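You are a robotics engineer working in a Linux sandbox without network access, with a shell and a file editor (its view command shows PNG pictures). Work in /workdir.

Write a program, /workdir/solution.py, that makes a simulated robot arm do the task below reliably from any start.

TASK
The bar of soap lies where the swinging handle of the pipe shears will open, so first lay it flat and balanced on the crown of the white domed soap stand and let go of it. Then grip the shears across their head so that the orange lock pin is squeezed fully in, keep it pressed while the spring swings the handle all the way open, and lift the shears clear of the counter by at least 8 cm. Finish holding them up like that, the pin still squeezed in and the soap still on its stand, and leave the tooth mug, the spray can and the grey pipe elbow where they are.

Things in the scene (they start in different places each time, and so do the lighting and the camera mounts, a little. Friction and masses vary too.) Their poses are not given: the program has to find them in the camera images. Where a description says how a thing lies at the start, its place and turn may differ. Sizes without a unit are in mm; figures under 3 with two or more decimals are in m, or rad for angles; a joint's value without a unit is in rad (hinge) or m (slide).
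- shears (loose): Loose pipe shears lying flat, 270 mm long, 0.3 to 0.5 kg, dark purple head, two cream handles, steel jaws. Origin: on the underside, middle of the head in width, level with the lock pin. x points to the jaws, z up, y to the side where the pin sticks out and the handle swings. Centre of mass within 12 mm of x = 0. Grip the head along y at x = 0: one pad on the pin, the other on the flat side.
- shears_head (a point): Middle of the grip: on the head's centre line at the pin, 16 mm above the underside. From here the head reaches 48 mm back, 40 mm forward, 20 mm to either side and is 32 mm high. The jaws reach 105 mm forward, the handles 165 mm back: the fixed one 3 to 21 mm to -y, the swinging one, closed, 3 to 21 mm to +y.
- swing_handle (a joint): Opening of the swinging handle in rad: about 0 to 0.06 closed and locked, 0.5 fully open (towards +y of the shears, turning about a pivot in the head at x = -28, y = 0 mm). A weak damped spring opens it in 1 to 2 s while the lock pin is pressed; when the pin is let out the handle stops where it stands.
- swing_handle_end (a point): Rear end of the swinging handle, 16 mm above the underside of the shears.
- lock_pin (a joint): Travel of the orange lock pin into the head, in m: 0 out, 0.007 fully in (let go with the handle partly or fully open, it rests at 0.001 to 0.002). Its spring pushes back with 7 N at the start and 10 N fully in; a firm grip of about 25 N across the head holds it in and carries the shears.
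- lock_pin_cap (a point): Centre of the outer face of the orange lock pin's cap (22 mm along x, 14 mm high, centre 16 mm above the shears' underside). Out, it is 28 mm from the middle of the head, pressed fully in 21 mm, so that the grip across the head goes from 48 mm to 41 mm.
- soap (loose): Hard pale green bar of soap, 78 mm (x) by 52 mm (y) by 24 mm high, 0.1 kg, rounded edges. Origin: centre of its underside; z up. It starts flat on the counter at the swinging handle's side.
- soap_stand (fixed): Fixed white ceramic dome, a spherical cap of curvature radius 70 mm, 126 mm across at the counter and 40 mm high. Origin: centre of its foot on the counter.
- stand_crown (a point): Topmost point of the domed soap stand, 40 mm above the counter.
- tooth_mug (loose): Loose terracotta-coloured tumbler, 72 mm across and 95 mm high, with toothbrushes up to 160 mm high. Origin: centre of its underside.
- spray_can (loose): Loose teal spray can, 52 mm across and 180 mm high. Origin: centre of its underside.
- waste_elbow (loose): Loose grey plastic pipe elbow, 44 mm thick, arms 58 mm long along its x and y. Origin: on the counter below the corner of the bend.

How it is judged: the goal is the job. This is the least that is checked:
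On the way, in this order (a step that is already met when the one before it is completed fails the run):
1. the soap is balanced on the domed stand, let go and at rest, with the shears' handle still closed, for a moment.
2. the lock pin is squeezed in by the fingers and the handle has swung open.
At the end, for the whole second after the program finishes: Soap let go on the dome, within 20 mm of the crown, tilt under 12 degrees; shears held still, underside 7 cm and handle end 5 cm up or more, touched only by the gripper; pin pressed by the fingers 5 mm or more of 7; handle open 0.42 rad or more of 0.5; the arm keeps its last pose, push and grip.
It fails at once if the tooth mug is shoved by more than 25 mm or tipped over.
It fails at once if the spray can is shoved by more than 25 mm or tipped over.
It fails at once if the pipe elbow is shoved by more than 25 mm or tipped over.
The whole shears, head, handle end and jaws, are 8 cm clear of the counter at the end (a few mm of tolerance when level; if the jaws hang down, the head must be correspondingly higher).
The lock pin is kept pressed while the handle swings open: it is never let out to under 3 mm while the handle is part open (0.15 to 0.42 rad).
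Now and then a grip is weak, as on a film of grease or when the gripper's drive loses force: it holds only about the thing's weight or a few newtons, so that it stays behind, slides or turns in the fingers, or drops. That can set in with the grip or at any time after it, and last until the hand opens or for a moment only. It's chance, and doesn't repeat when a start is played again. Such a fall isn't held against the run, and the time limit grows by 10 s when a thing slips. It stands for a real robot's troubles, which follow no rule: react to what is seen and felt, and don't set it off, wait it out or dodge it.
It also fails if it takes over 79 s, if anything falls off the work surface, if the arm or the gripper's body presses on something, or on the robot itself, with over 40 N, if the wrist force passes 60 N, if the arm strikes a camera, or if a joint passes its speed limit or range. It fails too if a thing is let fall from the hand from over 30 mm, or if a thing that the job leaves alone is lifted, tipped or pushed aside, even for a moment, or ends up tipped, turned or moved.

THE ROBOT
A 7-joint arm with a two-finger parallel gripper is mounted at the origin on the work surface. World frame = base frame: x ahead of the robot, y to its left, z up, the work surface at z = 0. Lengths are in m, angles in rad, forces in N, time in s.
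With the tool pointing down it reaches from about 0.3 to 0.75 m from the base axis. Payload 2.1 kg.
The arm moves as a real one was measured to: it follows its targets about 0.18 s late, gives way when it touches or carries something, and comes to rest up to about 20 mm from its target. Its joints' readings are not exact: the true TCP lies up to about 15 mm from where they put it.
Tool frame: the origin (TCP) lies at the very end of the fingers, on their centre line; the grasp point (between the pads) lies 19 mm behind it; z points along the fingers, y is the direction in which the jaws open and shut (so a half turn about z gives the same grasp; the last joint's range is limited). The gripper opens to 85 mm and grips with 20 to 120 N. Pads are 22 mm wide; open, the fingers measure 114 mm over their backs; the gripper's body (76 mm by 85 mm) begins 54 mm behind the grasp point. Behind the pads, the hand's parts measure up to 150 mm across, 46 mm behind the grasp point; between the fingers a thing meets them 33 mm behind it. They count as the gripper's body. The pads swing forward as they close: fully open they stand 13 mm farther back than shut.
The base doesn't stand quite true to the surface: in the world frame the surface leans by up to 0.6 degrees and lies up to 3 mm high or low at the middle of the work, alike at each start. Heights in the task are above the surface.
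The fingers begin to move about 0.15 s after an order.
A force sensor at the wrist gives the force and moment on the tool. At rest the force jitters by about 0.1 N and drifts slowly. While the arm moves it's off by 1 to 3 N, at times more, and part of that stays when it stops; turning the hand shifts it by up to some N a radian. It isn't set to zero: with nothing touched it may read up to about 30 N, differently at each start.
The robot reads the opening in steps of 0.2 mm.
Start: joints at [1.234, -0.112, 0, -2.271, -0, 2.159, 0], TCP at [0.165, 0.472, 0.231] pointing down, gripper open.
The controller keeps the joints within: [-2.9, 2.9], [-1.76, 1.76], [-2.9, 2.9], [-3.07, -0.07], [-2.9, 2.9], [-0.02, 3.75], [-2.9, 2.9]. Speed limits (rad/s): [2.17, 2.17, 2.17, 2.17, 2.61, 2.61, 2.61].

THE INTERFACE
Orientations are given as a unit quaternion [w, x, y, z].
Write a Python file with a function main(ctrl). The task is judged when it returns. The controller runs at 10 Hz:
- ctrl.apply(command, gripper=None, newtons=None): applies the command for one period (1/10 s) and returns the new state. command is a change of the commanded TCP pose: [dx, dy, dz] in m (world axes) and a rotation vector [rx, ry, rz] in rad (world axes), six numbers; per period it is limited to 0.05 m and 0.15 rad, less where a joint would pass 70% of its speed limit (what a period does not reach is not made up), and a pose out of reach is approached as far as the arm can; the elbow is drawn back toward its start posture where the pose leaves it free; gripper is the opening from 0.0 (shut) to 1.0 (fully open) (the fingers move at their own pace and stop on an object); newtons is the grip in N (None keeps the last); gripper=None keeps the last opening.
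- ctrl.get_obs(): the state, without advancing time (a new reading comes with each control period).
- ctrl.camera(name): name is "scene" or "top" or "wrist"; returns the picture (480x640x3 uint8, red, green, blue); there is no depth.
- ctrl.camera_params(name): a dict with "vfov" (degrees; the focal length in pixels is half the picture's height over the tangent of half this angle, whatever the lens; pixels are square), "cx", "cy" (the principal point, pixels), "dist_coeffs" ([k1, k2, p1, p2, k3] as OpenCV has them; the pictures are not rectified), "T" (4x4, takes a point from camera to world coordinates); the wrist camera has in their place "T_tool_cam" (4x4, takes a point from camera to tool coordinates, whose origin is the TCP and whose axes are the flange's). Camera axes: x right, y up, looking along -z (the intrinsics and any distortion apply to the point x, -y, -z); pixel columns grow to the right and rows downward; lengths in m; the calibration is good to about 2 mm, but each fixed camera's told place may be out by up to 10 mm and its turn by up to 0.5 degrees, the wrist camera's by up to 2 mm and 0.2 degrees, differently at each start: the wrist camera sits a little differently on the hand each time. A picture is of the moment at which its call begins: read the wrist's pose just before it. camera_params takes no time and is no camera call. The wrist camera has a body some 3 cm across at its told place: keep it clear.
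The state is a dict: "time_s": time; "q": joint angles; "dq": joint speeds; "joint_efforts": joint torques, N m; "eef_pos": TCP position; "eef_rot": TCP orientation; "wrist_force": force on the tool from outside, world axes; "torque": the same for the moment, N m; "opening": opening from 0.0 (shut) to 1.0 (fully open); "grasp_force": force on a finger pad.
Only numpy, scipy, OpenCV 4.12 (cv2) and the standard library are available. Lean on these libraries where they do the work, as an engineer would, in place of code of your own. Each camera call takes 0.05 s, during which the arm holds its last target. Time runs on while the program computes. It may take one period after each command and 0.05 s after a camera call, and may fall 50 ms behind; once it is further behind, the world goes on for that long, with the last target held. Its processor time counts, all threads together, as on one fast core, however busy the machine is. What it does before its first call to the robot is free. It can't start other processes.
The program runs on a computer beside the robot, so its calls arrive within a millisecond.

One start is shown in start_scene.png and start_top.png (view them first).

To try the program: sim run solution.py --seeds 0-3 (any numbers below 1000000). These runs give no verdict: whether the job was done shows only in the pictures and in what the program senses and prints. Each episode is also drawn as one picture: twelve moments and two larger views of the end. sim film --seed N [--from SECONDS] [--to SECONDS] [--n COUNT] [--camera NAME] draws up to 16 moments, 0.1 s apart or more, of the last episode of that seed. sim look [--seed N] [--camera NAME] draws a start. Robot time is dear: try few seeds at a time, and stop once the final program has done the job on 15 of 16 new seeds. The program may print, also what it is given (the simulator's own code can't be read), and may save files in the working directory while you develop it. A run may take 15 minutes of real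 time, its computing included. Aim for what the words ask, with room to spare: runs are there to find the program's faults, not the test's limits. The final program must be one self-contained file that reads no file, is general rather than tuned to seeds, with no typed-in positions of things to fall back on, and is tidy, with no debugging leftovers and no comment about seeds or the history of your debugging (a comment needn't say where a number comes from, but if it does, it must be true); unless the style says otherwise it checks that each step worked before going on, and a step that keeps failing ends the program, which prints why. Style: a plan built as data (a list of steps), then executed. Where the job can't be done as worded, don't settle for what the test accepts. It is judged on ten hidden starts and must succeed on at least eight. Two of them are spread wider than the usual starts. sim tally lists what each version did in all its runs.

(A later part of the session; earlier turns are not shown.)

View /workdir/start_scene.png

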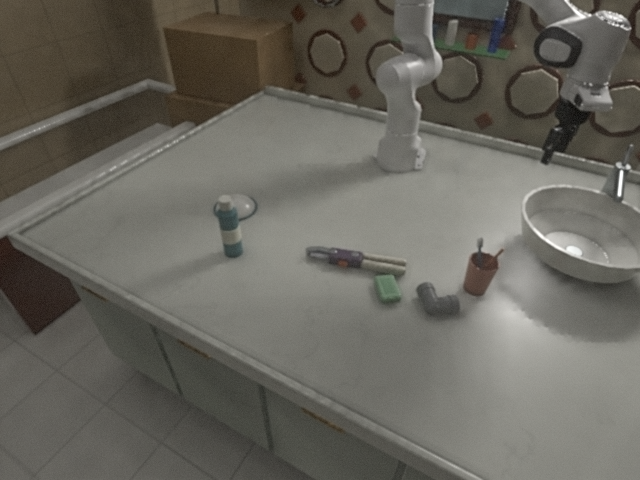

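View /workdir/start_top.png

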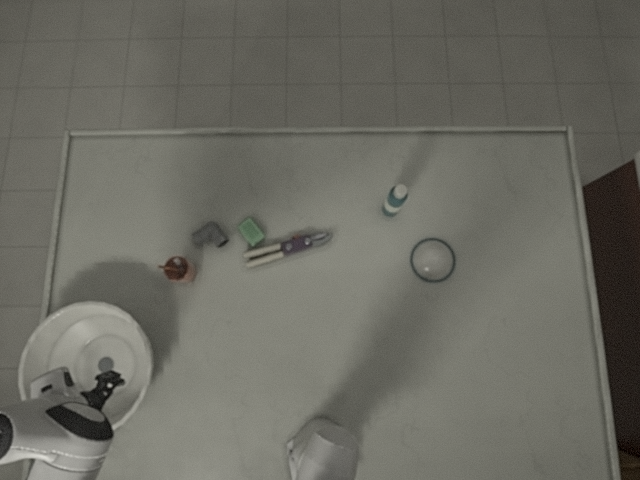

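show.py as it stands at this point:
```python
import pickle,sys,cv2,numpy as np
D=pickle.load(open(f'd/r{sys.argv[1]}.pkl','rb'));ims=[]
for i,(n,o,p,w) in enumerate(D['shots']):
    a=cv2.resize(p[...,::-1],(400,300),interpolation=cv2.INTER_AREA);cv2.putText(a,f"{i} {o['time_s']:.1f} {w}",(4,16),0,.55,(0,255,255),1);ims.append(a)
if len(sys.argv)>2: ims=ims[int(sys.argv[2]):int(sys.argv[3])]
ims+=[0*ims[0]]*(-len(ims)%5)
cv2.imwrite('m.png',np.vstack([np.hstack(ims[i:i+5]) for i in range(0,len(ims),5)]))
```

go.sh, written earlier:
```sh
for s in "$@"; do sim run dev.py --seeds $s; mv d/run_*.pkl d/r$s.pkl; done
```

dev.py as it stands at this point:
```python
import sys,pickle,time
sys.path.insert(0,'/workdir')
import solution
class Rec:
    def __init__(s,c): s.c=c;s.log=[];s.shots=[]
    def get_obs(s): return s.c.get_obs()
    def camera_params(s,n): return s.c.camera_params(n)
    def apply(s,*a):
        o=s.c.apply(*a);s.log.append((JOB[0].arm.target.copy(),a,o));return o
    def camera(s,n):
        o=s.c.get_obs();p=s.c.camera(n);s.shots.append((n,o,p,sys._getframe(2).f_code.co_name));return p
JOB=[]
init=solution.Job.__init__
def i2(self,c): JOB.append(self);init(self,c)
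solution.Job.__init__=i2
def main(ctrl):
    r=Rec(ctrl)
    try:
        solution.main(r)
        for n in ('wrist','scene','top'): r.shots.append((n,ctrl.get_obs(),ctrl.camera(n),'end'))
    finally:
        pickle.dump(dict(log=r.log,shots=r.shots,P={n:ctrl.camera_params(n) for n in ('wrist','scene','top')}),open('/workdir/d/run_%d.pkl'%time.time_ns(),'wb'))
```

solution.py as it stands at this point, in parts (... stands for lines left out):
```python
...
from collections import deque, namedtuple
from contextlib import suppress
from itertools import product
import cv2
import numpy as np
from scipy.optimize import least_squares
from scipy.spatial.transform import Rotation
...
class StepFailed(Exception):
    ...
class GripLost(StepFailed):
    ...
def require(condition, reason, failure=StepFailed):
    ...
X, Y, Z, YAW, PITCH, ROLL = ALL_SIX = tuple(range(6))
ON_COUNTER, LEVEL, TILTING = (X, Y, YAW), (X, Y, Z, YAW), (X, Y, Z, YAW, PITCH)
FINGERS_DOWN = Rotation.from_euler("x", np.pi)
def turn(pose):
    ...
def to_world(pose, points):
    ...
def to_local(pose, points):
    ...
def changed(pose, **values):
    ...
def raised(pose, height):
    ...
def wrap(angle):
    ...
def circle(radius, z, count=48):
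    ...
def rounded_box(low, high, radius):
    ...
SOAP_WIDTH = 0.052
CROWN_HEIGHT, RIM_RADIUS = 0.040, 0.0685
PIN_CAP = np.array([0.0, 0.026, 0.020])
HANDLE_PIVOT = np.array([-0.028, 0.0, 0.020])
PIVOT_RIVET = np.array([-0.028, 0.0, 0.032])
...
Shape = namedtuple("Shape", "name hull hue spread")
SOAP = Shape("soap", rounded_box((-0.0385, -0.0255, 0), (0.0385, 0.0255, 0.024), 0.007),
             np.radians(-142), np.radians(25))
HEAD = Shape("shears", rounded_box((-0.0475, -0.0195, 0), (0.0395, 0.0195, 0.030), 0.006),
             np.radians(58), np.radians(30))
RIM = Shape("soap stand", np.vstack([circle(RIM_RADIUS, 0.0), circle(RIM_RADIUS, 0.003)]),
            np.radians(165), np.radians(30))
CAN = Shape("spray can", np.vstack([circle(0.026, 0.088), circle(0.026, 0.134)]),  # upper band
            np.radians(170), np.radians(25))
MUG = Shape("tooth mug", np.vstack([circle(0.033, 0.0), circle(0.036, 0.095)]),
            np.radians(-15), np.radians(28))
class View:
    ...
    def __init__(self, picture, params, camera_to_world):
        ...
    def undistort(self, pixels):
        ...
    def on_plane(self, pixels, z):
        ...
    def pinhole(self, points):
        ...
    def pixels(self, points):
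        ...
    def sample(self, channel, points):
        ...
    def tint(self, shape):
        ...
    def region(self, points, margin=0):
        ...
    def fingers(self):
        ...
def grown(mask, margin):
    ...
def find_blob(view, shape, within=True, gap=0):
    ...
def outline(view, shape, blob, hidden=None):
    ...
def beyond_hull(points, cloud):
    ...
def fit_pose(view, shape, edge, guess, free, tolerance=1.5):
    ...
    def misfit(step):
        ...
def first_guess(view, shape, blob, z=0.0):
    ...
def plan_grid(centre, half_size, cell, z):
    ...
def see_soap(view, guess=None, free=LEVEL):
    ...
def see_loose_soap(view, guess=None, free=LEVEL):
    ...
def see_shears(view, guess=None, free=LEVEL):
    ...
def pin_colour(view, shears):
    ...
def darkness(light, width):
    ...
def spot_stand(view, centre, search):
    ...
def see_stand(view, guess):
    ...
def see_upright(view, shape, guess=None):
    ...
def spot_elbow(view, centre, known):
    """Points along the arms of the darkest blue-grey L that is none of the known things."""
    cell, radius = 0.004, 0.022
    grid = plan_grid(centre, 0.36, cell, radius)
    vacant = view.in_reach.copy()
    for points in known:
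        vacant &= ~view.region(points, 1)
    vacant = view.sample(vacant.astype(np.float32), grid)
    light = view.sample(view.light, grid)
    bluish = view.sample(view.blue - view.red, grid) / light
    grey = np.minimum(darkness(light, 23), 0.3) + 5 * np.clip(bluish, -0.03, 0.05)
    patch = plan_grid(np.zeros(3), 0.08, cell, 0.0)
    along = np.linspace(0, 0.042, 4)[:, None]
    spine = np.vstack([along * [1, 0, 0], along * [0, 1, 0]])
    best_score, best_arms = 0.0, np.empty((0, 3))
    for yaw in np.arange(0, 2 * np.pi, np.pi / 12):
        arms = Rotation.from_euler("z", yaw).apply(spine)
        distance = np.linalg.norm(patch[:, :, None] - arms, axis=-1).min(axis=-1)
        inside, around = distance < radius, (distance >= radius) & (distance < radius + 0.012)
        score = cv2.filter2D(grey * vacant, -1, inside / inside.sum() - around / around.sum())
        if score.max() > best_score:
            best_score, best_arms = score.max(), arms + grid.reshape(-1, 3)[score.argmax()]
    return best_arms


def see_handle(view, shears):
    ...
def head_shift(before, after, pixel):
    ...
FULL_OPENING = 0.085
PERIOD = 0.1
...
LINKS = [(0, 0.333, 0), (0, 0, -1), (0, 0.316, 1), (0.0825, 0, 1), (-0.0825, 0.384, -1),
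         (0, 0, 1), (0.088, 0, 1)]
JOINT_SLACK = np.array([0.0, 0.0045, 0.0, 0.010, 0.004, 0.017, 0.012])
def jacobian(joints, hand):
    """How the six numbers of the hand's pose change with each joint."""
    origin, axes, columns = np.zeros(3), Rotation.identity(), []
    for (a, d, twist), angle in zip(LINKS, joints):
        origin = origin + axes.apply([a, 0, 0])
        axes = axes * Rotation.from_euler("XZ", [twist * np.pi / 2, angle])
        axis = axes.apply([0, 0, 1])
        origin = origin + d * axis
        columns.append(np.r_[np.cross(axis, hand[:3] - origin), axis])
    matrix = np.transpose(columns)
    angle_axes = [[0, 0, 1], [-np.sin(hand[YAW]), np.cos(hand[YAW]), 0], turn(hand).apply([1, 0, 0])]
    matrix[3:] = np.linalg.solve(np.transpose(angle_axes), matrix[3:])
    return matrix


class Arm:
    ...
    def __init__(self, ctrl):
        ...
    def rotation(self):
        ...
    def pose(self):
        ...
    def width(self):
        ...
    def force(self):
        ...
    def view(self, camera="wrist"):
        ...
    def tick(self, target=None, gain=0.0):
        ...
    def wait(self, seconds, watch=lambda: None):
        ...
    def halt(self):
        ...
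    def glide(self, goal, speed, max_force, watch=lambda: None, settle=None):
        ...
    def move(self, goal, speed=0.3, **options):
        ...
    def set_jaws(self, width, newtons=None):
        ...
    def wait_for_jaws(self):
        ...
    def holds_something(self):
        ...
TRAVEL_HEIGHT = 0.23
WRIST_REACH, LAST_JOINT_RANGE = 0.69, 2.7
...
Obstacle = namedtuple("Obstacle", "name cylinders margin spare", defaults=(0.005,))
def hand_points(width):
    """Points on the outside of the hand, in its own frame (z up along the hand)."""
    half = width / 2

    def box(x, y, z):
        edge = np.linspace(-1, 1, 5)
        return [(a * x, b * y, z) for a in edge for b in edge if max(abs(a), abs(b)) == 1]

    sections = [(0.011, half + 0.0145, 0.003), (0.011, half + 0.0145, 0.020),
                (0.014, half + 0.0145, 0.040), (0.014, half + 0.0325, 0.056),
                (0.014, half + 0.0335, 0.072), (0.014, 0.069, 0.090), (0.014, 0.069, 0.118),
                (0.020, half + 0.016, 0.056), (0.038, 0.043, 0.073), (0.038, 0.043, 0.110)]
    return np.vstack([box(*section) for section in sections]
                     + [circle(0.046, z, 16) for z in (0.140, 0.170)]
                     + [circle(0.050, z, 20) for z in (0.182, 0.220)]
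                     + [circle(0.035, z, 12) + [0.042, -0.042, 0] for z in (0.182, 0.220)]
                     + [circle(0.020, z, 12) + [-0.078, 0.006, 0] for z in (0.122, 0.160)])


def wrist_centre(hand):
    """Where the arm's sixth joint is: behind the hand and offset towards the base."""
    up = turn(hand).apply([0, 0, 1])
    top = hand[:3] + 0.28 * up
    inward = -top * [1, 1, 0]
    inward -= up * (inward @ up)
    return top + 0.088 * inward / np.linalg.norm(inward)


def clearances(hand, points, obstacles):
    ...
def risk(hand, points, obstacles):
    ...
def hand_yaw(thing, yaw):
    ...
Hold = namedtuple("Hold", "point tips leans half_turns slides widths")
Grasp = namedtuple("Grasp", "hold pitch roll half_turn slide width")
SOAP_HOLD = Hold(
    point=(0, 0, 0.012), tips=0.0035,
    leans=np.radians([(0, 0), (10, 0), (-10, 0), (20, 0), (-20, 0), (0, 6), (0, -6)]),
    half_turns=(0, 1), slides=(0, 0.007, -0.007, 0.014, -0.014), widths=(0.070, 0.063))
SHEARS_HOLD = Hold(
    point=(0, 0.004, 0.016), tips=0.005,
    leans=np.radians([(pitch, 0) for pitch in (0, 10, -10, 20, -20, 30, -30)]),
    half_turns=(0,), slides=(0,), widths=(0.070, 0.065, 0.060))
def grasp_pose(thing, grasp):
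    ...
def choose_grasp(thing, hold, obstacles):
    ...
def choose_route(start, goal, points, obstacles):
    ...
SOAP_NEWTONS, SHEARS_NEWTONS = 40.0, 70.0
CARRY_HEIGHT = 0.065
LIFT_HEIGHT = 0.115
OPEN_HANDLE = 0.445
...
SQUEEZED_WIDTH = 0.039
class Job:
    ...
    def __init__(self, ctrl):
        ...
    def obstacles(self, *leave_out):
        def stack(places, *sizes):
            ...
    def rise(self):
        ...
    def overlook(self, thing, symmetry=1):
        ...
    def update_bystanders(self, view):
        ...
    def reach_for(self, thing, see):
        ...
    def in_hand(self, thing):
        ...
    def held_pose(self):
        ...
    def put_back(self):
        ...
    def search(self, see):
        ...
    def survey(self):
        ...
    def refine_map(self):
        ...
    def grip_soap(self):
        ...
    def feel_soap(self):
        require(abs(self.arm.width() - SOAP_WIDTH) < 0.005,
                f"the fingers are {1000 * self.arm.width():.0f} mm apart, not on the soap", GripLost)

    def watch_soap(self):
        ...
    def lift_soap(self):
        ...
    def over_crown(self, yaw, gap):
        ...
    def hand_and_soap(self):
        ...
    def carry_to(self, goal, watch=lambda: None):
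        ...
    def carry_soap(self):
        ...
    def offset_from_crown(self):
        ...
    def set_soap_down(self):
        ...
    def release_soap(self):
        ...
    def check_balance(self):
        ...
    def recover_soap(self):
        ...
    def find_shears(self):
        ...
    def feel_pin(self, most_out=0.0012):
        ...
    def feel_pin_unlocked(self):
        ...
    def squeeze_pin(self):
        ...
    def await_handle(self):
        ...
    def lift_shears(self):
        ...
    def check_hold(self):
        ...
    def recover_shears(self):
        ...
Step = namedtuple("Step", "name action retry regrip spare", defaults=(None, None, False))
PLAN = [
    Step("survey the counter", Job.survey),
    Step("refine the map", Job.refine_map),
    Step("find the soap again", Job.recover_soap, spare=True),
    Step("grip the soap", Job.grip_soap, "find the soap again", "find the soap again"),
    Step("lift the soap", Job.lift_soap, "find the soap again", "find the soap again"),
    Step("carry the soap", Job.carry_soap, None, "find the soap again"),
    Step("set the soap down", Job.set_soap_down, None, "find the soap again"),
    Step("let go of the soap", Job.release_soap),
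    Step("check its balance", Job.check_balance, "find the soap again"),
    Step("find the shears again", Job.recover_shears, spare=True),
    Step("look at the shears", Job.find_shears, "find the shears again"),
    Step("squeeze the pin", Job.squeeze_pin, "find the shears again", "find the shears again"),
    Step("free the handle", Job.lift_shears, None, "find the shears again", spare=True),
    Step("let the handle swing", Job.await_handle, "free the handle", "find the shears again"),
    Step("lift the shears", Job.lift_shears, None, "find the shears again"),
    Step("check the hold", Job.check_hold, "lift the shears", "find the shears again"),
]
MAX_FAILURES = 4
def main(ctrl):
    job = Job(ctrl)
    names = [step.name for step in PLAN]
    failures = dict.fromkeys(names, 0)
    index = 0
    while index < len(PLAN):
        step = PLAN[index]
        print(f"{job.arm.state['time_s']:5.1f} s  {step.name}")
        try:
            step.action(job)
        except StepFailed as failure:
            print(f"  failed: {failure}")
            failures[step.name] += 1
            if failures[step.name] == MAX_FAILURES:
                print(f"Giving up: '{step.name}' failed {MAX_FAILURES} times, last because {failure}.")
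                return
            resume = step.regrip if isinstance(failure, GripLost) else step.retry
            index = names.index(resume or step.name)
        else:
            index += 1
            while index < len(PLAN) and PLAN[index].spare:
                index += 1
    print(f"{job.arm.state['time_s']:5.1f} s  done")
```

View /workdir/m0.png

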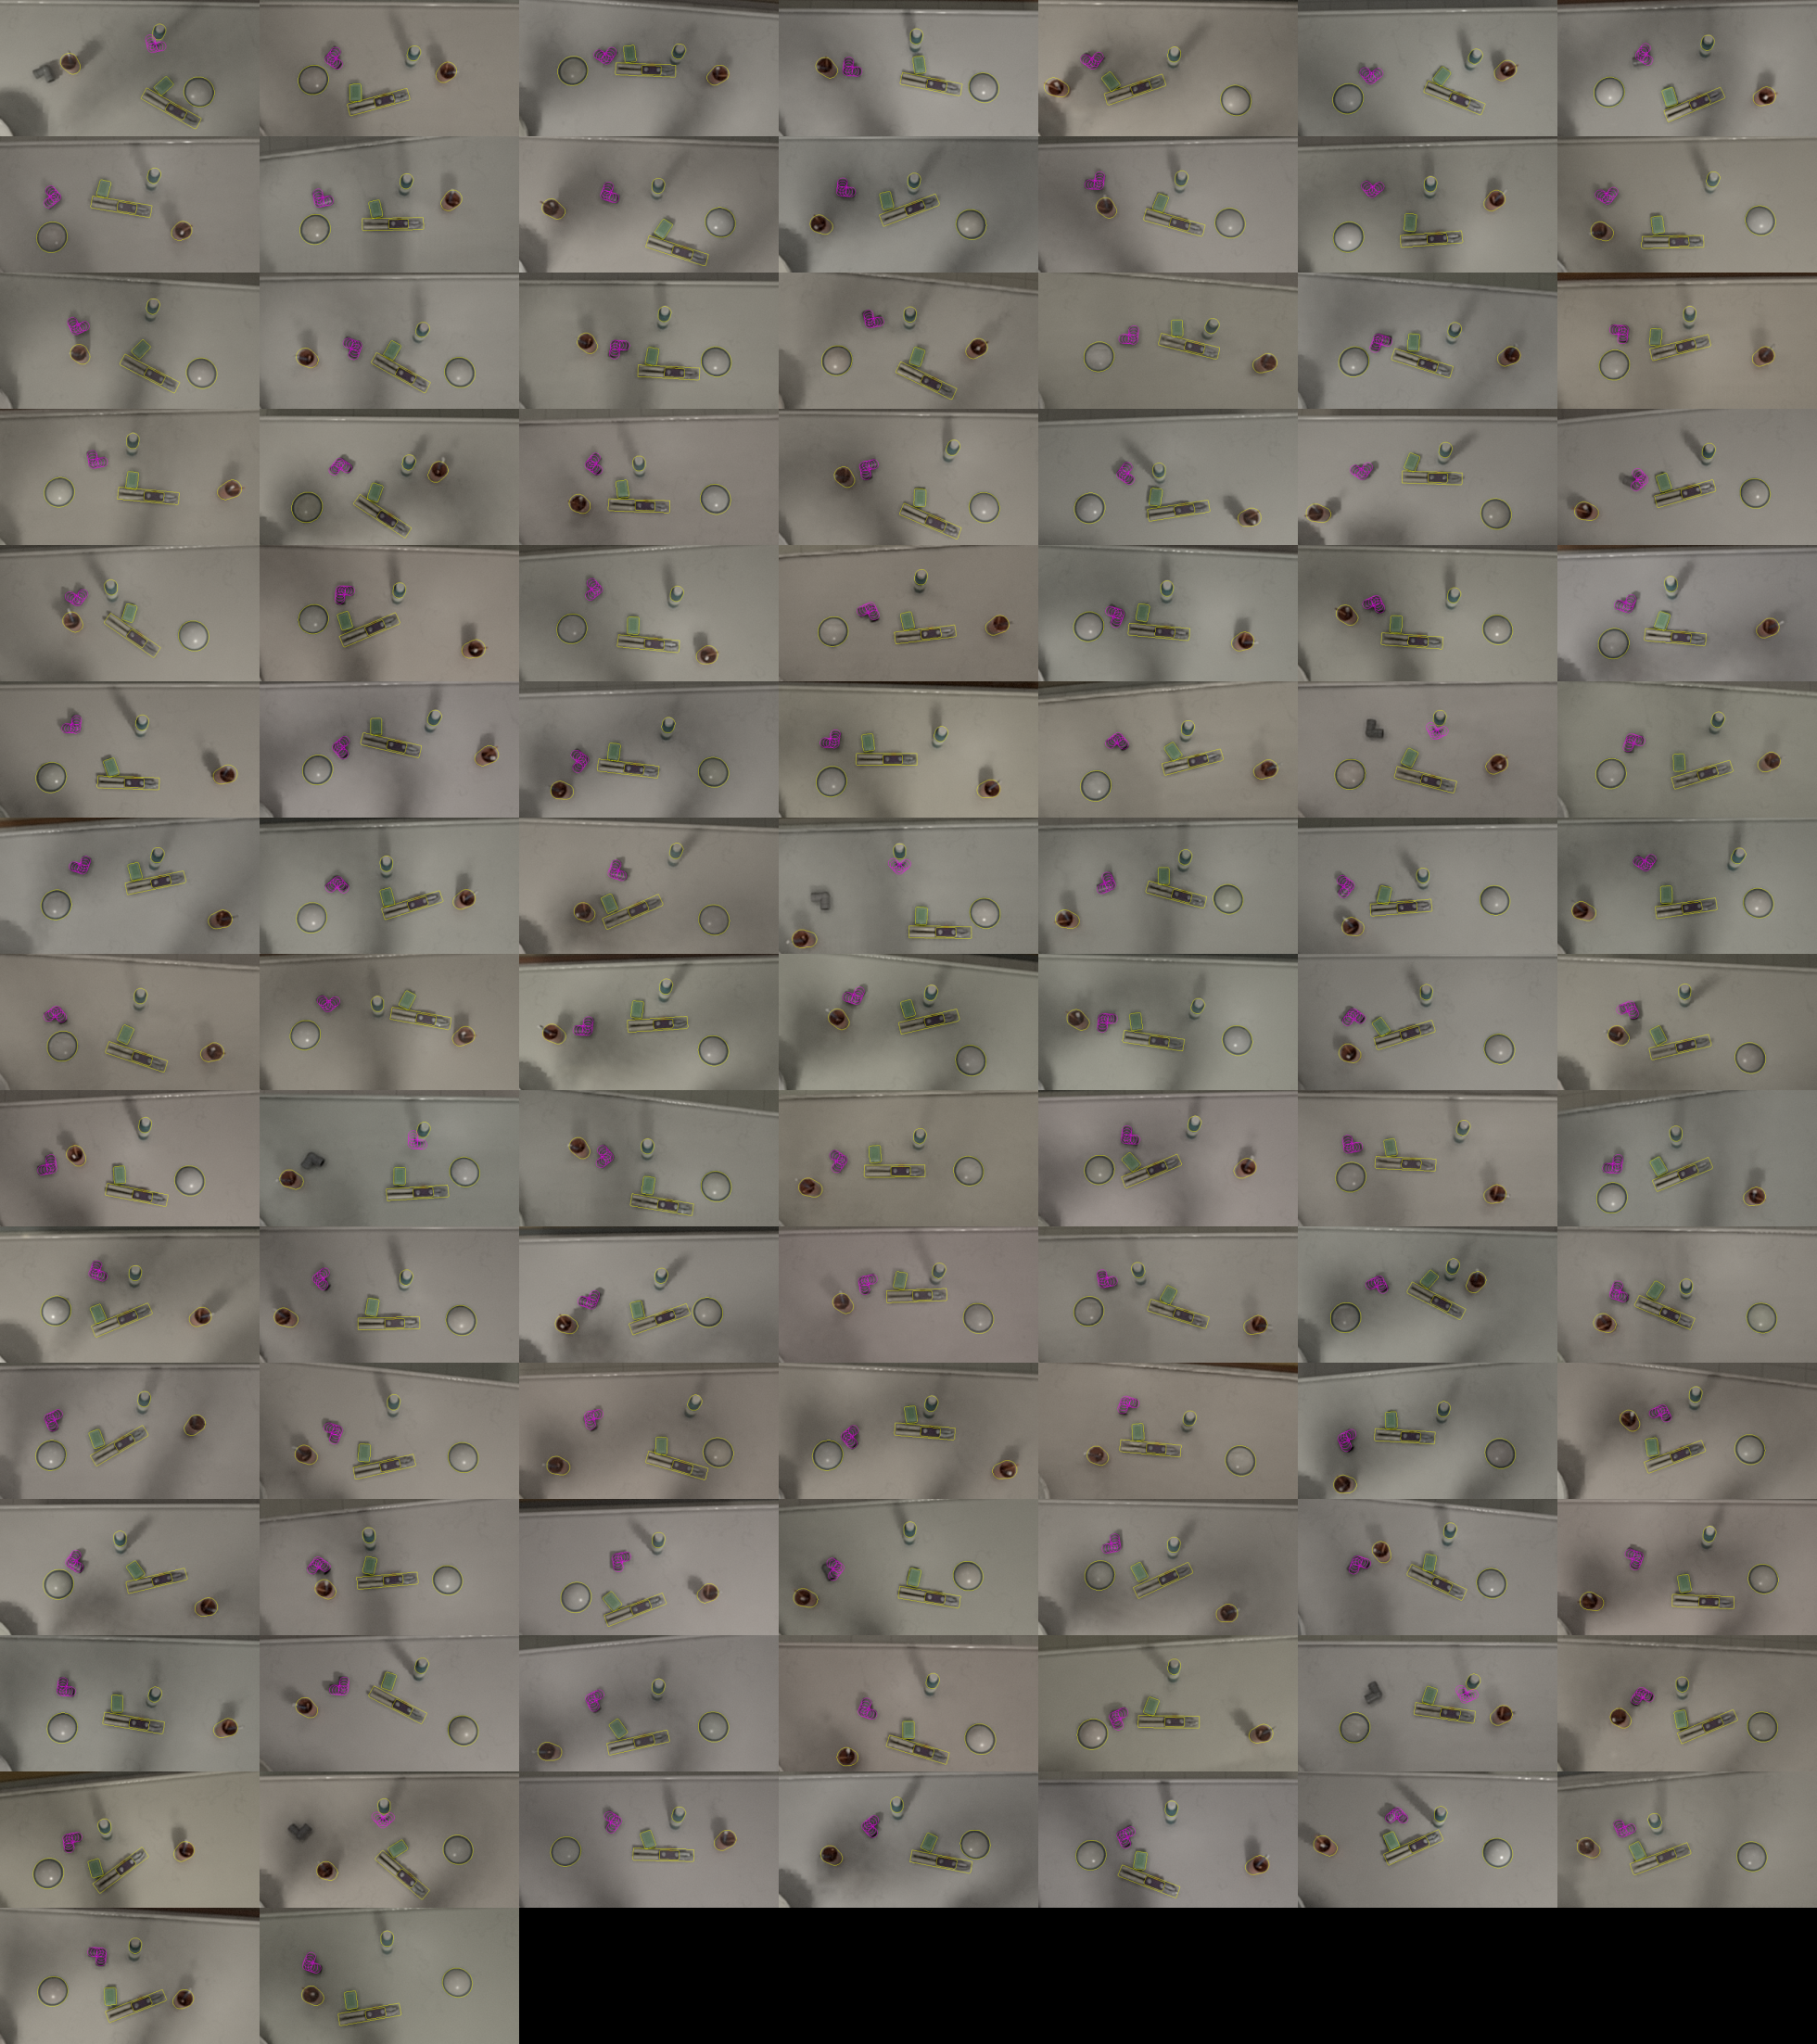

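```bash
cd /workdir; python3 - <<'E'
s=open('solution.py').read()
def rep(a,b):
    global s
    assert s.count(a)==1,(s.count(a),a)
    s=s.replace(a,b)
rep("best_score, best_arms = 0.0, np.empty((0, 3))","best_score, best_arms = 0.09, np.empty((0, 3))")
rep('''    """Points along the arms of the darkest blue-grey L that is none of the known things."""''','''    """Points along the arms of the darkest blue-grey L that is none of the known things.

    There are none if the elbow is not within the hand's working area round the centre."""''')
rep('''    angle_axes = [[0, 0, 1], [-np.sin(hand[YAW]), np.cos(hand[YAW]), 0], turn(hand).apply([1, 0, 0])]
''','''    angle_axes = [[0, 0, 1], [-np.sin(hand[YAW]), np.cos(hand[YAW]), 0],
                  turn(hand).apply([1, 0, 0])]
''')
rep('''        require(abs(self.arm.width() - SOAP_WIDTH) < 0.005,
                f"the fingers are {1000 * self.arm.width():.0f} mm apart, not on the soap", GripLost)''','''        width = self.arm.width()
        require(abs(width - SOAP_WIDTH) < 0.005,
                f"the fingers are {1000 * width:.0f} mm apart, not on the soap", GripLost)''')
rep('''print(f"Giving up: '{step.name}' failed {MAX_FAILURES} times, last because {failure}.")''','''print(f"Giving up: '{step.name}' failed {MAX_FAILURES} times: {failure}.")''')
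a=s.index("    sections = [(0.011");b=s.index("def wrist_centre")
s=s[:a]+'''    fingers = [box(0.011, half + 0.0145, 0.003), box(0.011, half + 0.0145, 0.020),
               box(0.014, half + 0.0145, 0.040)]
    linkage = [box(0.014, half + 0.0325, 0.056), box(0.014, half + 0.0335, 0.072),
               box(0.014, 0.069, 0.090), box(0.014, 0.069, 0.118), box(0.020, half + 0.016, 0.056)]
    body = [box(0.038, 0.043, z) for z in (0.073, 0.110)]
    flange = [circle(0.046, z, 16) for z in (0.140, 0.170)]
    last_link = [circle(0.050, z, 20) for z in (0.182, 0.220)]
    its_bulge = [circle(0.035, z, 12) + [0.042, -0.042, 0] for z in (0.182, 0.220)]
    camera = [circle(0.020, z, 12) + [-0.078, 0.006, 0] for z in (0.122, 0.160)]
    return np.vstack(fingers + linkage + body + flange + last_link + its_bulge + camera)


'''+s[b:]
open('solution.py','w').write(s)
s=open('dev.py').read()
s=s.replace("    def apply(s,*a):\n","""    def apply(s,*a):
        f=sys._getframe();st=[]
        while f: st.append(f.f_code.co_name);f=f.f_back
        for J in INJ:
            if J[0] in st: J[1]-=1
            if J[1]<=0 and J[2]>0:
                J[2]-=1
                if a[1]: J[2]=0
                else: a=(a[0],J[3],a[2])
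""").replace("JOB=[]","JOB=[]\nINJ=eval(open('/workdir/inj.txt').read())")
open('dev.py','w').write(s)
E
echo "[['carry_soap',11,3,.8],['lift_shears',20,3,.7]]" > inj.txt; sh go.sh 2 | grep -v drawn; python3 show.py 2; cp m.png m0.png
echo "[['carry_soap',18,3,.8],['await_handle',2,99,.6]]" > inj.txt; sh go.sh 3| grep -v drawn; python3 show.py 3; echo "[]" > inj.txt
```

View /workdir/m0.png

View /workdir/m.png

```text
seed 2: stopped at 99.01 s: out of time (99.01 s, 0.08 s of it while the program computed)
  peaks (forces smoothed over 0.04 s; joint_speed as a share of its limit): {'wrist_N': 11.56, 'joint_speed': 0.46}
  printed:
      0.0 s  survey the counter
      0.0 s  refine the map
      3.2 s  grip the soap
      pitch 0 and roll 0 degrees, 27 mm clear of the spray can
      8.9 s  lift the soap
     10.3 s  carry the soap
      failed: the fingers are 68 mm apart, not on the soap
     11.7 s  find the soap again
     15.5 s  grip the soap
      pitch 0 and roll 0 degrees, 34 mm clear of the shears
     21.1 s  lift the soap
     22.6 s  carry the soap
     24.5 s  set the soap down
     27.9 s  let go of the soap
     29.4 s  check its balance
      1.3 mm from the crown, tilted 2 degrees
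     30.5 s  look at the shears
     33.6 s  squeeze the pin
      pitch 0 and roll 0 degrees, 95 mm clear of the spray can
     39.4 s  let the handle swing
      handle open 0.48 rad
     40.8 s  lift the shears
      failed: the pin is 5.7 mm short of fully in
     43.0 s  find the shears again
     45.7 s  look at the shears
     50.4 s  squeeze the pin
      pitch 0 and roll 0 degrees, 180 mm clear of the toothbrushes
     56.2 s  let the handle swing
      handle open 0.51 rad
     56.9 s  lift the shears
     59.1 s  check the hold
      failed: the shears have slid or turned in the hand
     59.5 s  find the shears again
      handle open 0.49 rad
     66.1 s  look at the shears
     67.1 s  squeeze the pin
      pitch 0 and roll 0 degrees, 179 mm clear of the toothbrushes
     72.8 s  let the handle swing
      handle open 0.48 rad
     73.5 s  lift the shears
      failed: the shears are not in the hand
     75.3 s  find the shears again
     77.7 s  look at the shears
     78.8 s  squeeze the pin
      pitch 0 and roll 0 degrees, 201 mm clear of the toothbrushes
     84.6 s  let the handle swing
      handle open 0.50 rad
     85.3 s  lift the shears
     87.4 s  check the hold
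      failed: the shears have slid or turned in the hand
     87.8 s  find the shears again
      handle open 0.50 rad
     94.6 s  look at the shears
     95.5 s  squeeze the pin
      pitch 0 and roll 0 degrees, 201 mm clear of the toothbrushes
1 run
seed 3: ran (58.35 s, 0.05 s of it while the program computed)
  peaks (forces smoothed over 0.04 s; joint_speed as a share of its limit): {'wrist_N': 12.18, 'joint_speed': 0.55}
  printed:
      0.0 s  survey the counter
      0.0 s  refine the map
      2.9 s  grip the soap
      pitch 0 and roll 0 degrees, 23 mm clear of the toothbrushes
      8.6 s  lift the soap
     10.0 s  carry the soap
      failed: the fingers are 68 mm apart, not on the soap
     12.1 s  find the soap again
     15.9 s  grip the soap
      pitch -10 and roll 0 degrees, -1 mm clear of the soap stand
     21.7 s  lift the soap
     23.1 s  carry the soap
     24.6 s  set the soap down
     29.4 s  let go of the soap
     31.0 s  check its balance
      2.9 mm from the crown, tilted 4 degrees
     32.0 s  look at the shears
     35.5 s  squeeze the pin
      pitch 0 and roll 0 degrees, 71 mm clear of the spray can
     41.4 s  let the handle swing
      failed: the pin is 5.7 mm short of fully in
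     41.8 s  find the shears again
     46.0 s  look at the shears
     46.9 s  squeeze the pin
      pitch 0 and roll 0 degrees, 70 mm clear of the spray can
     52.7 s  let the handle swing
      handle open 0.48 rad
     53.8 s  lift the shears
     55.9 s  check the hold
      114 mm up, handle open 0.49 rad, fingers 38.9 mm apart
     56.9 s  done
1 run
mv: cannot stat 'd/run_*.pkl': No such file or directory
Traceback (most recent call last):
  File "/workdir/show.py", line 2, in <module>
    D=pickle.load(open(f'd/r{sys.argv[1]}.pkl','rb'));ims=[]
                  ~~~~^^^^^^^^^^^^^^^^^^^^^^^^^^^^^^
FileNotFoundError: [Errno 2] No such file or directory: 'd/r2.pkl'
```

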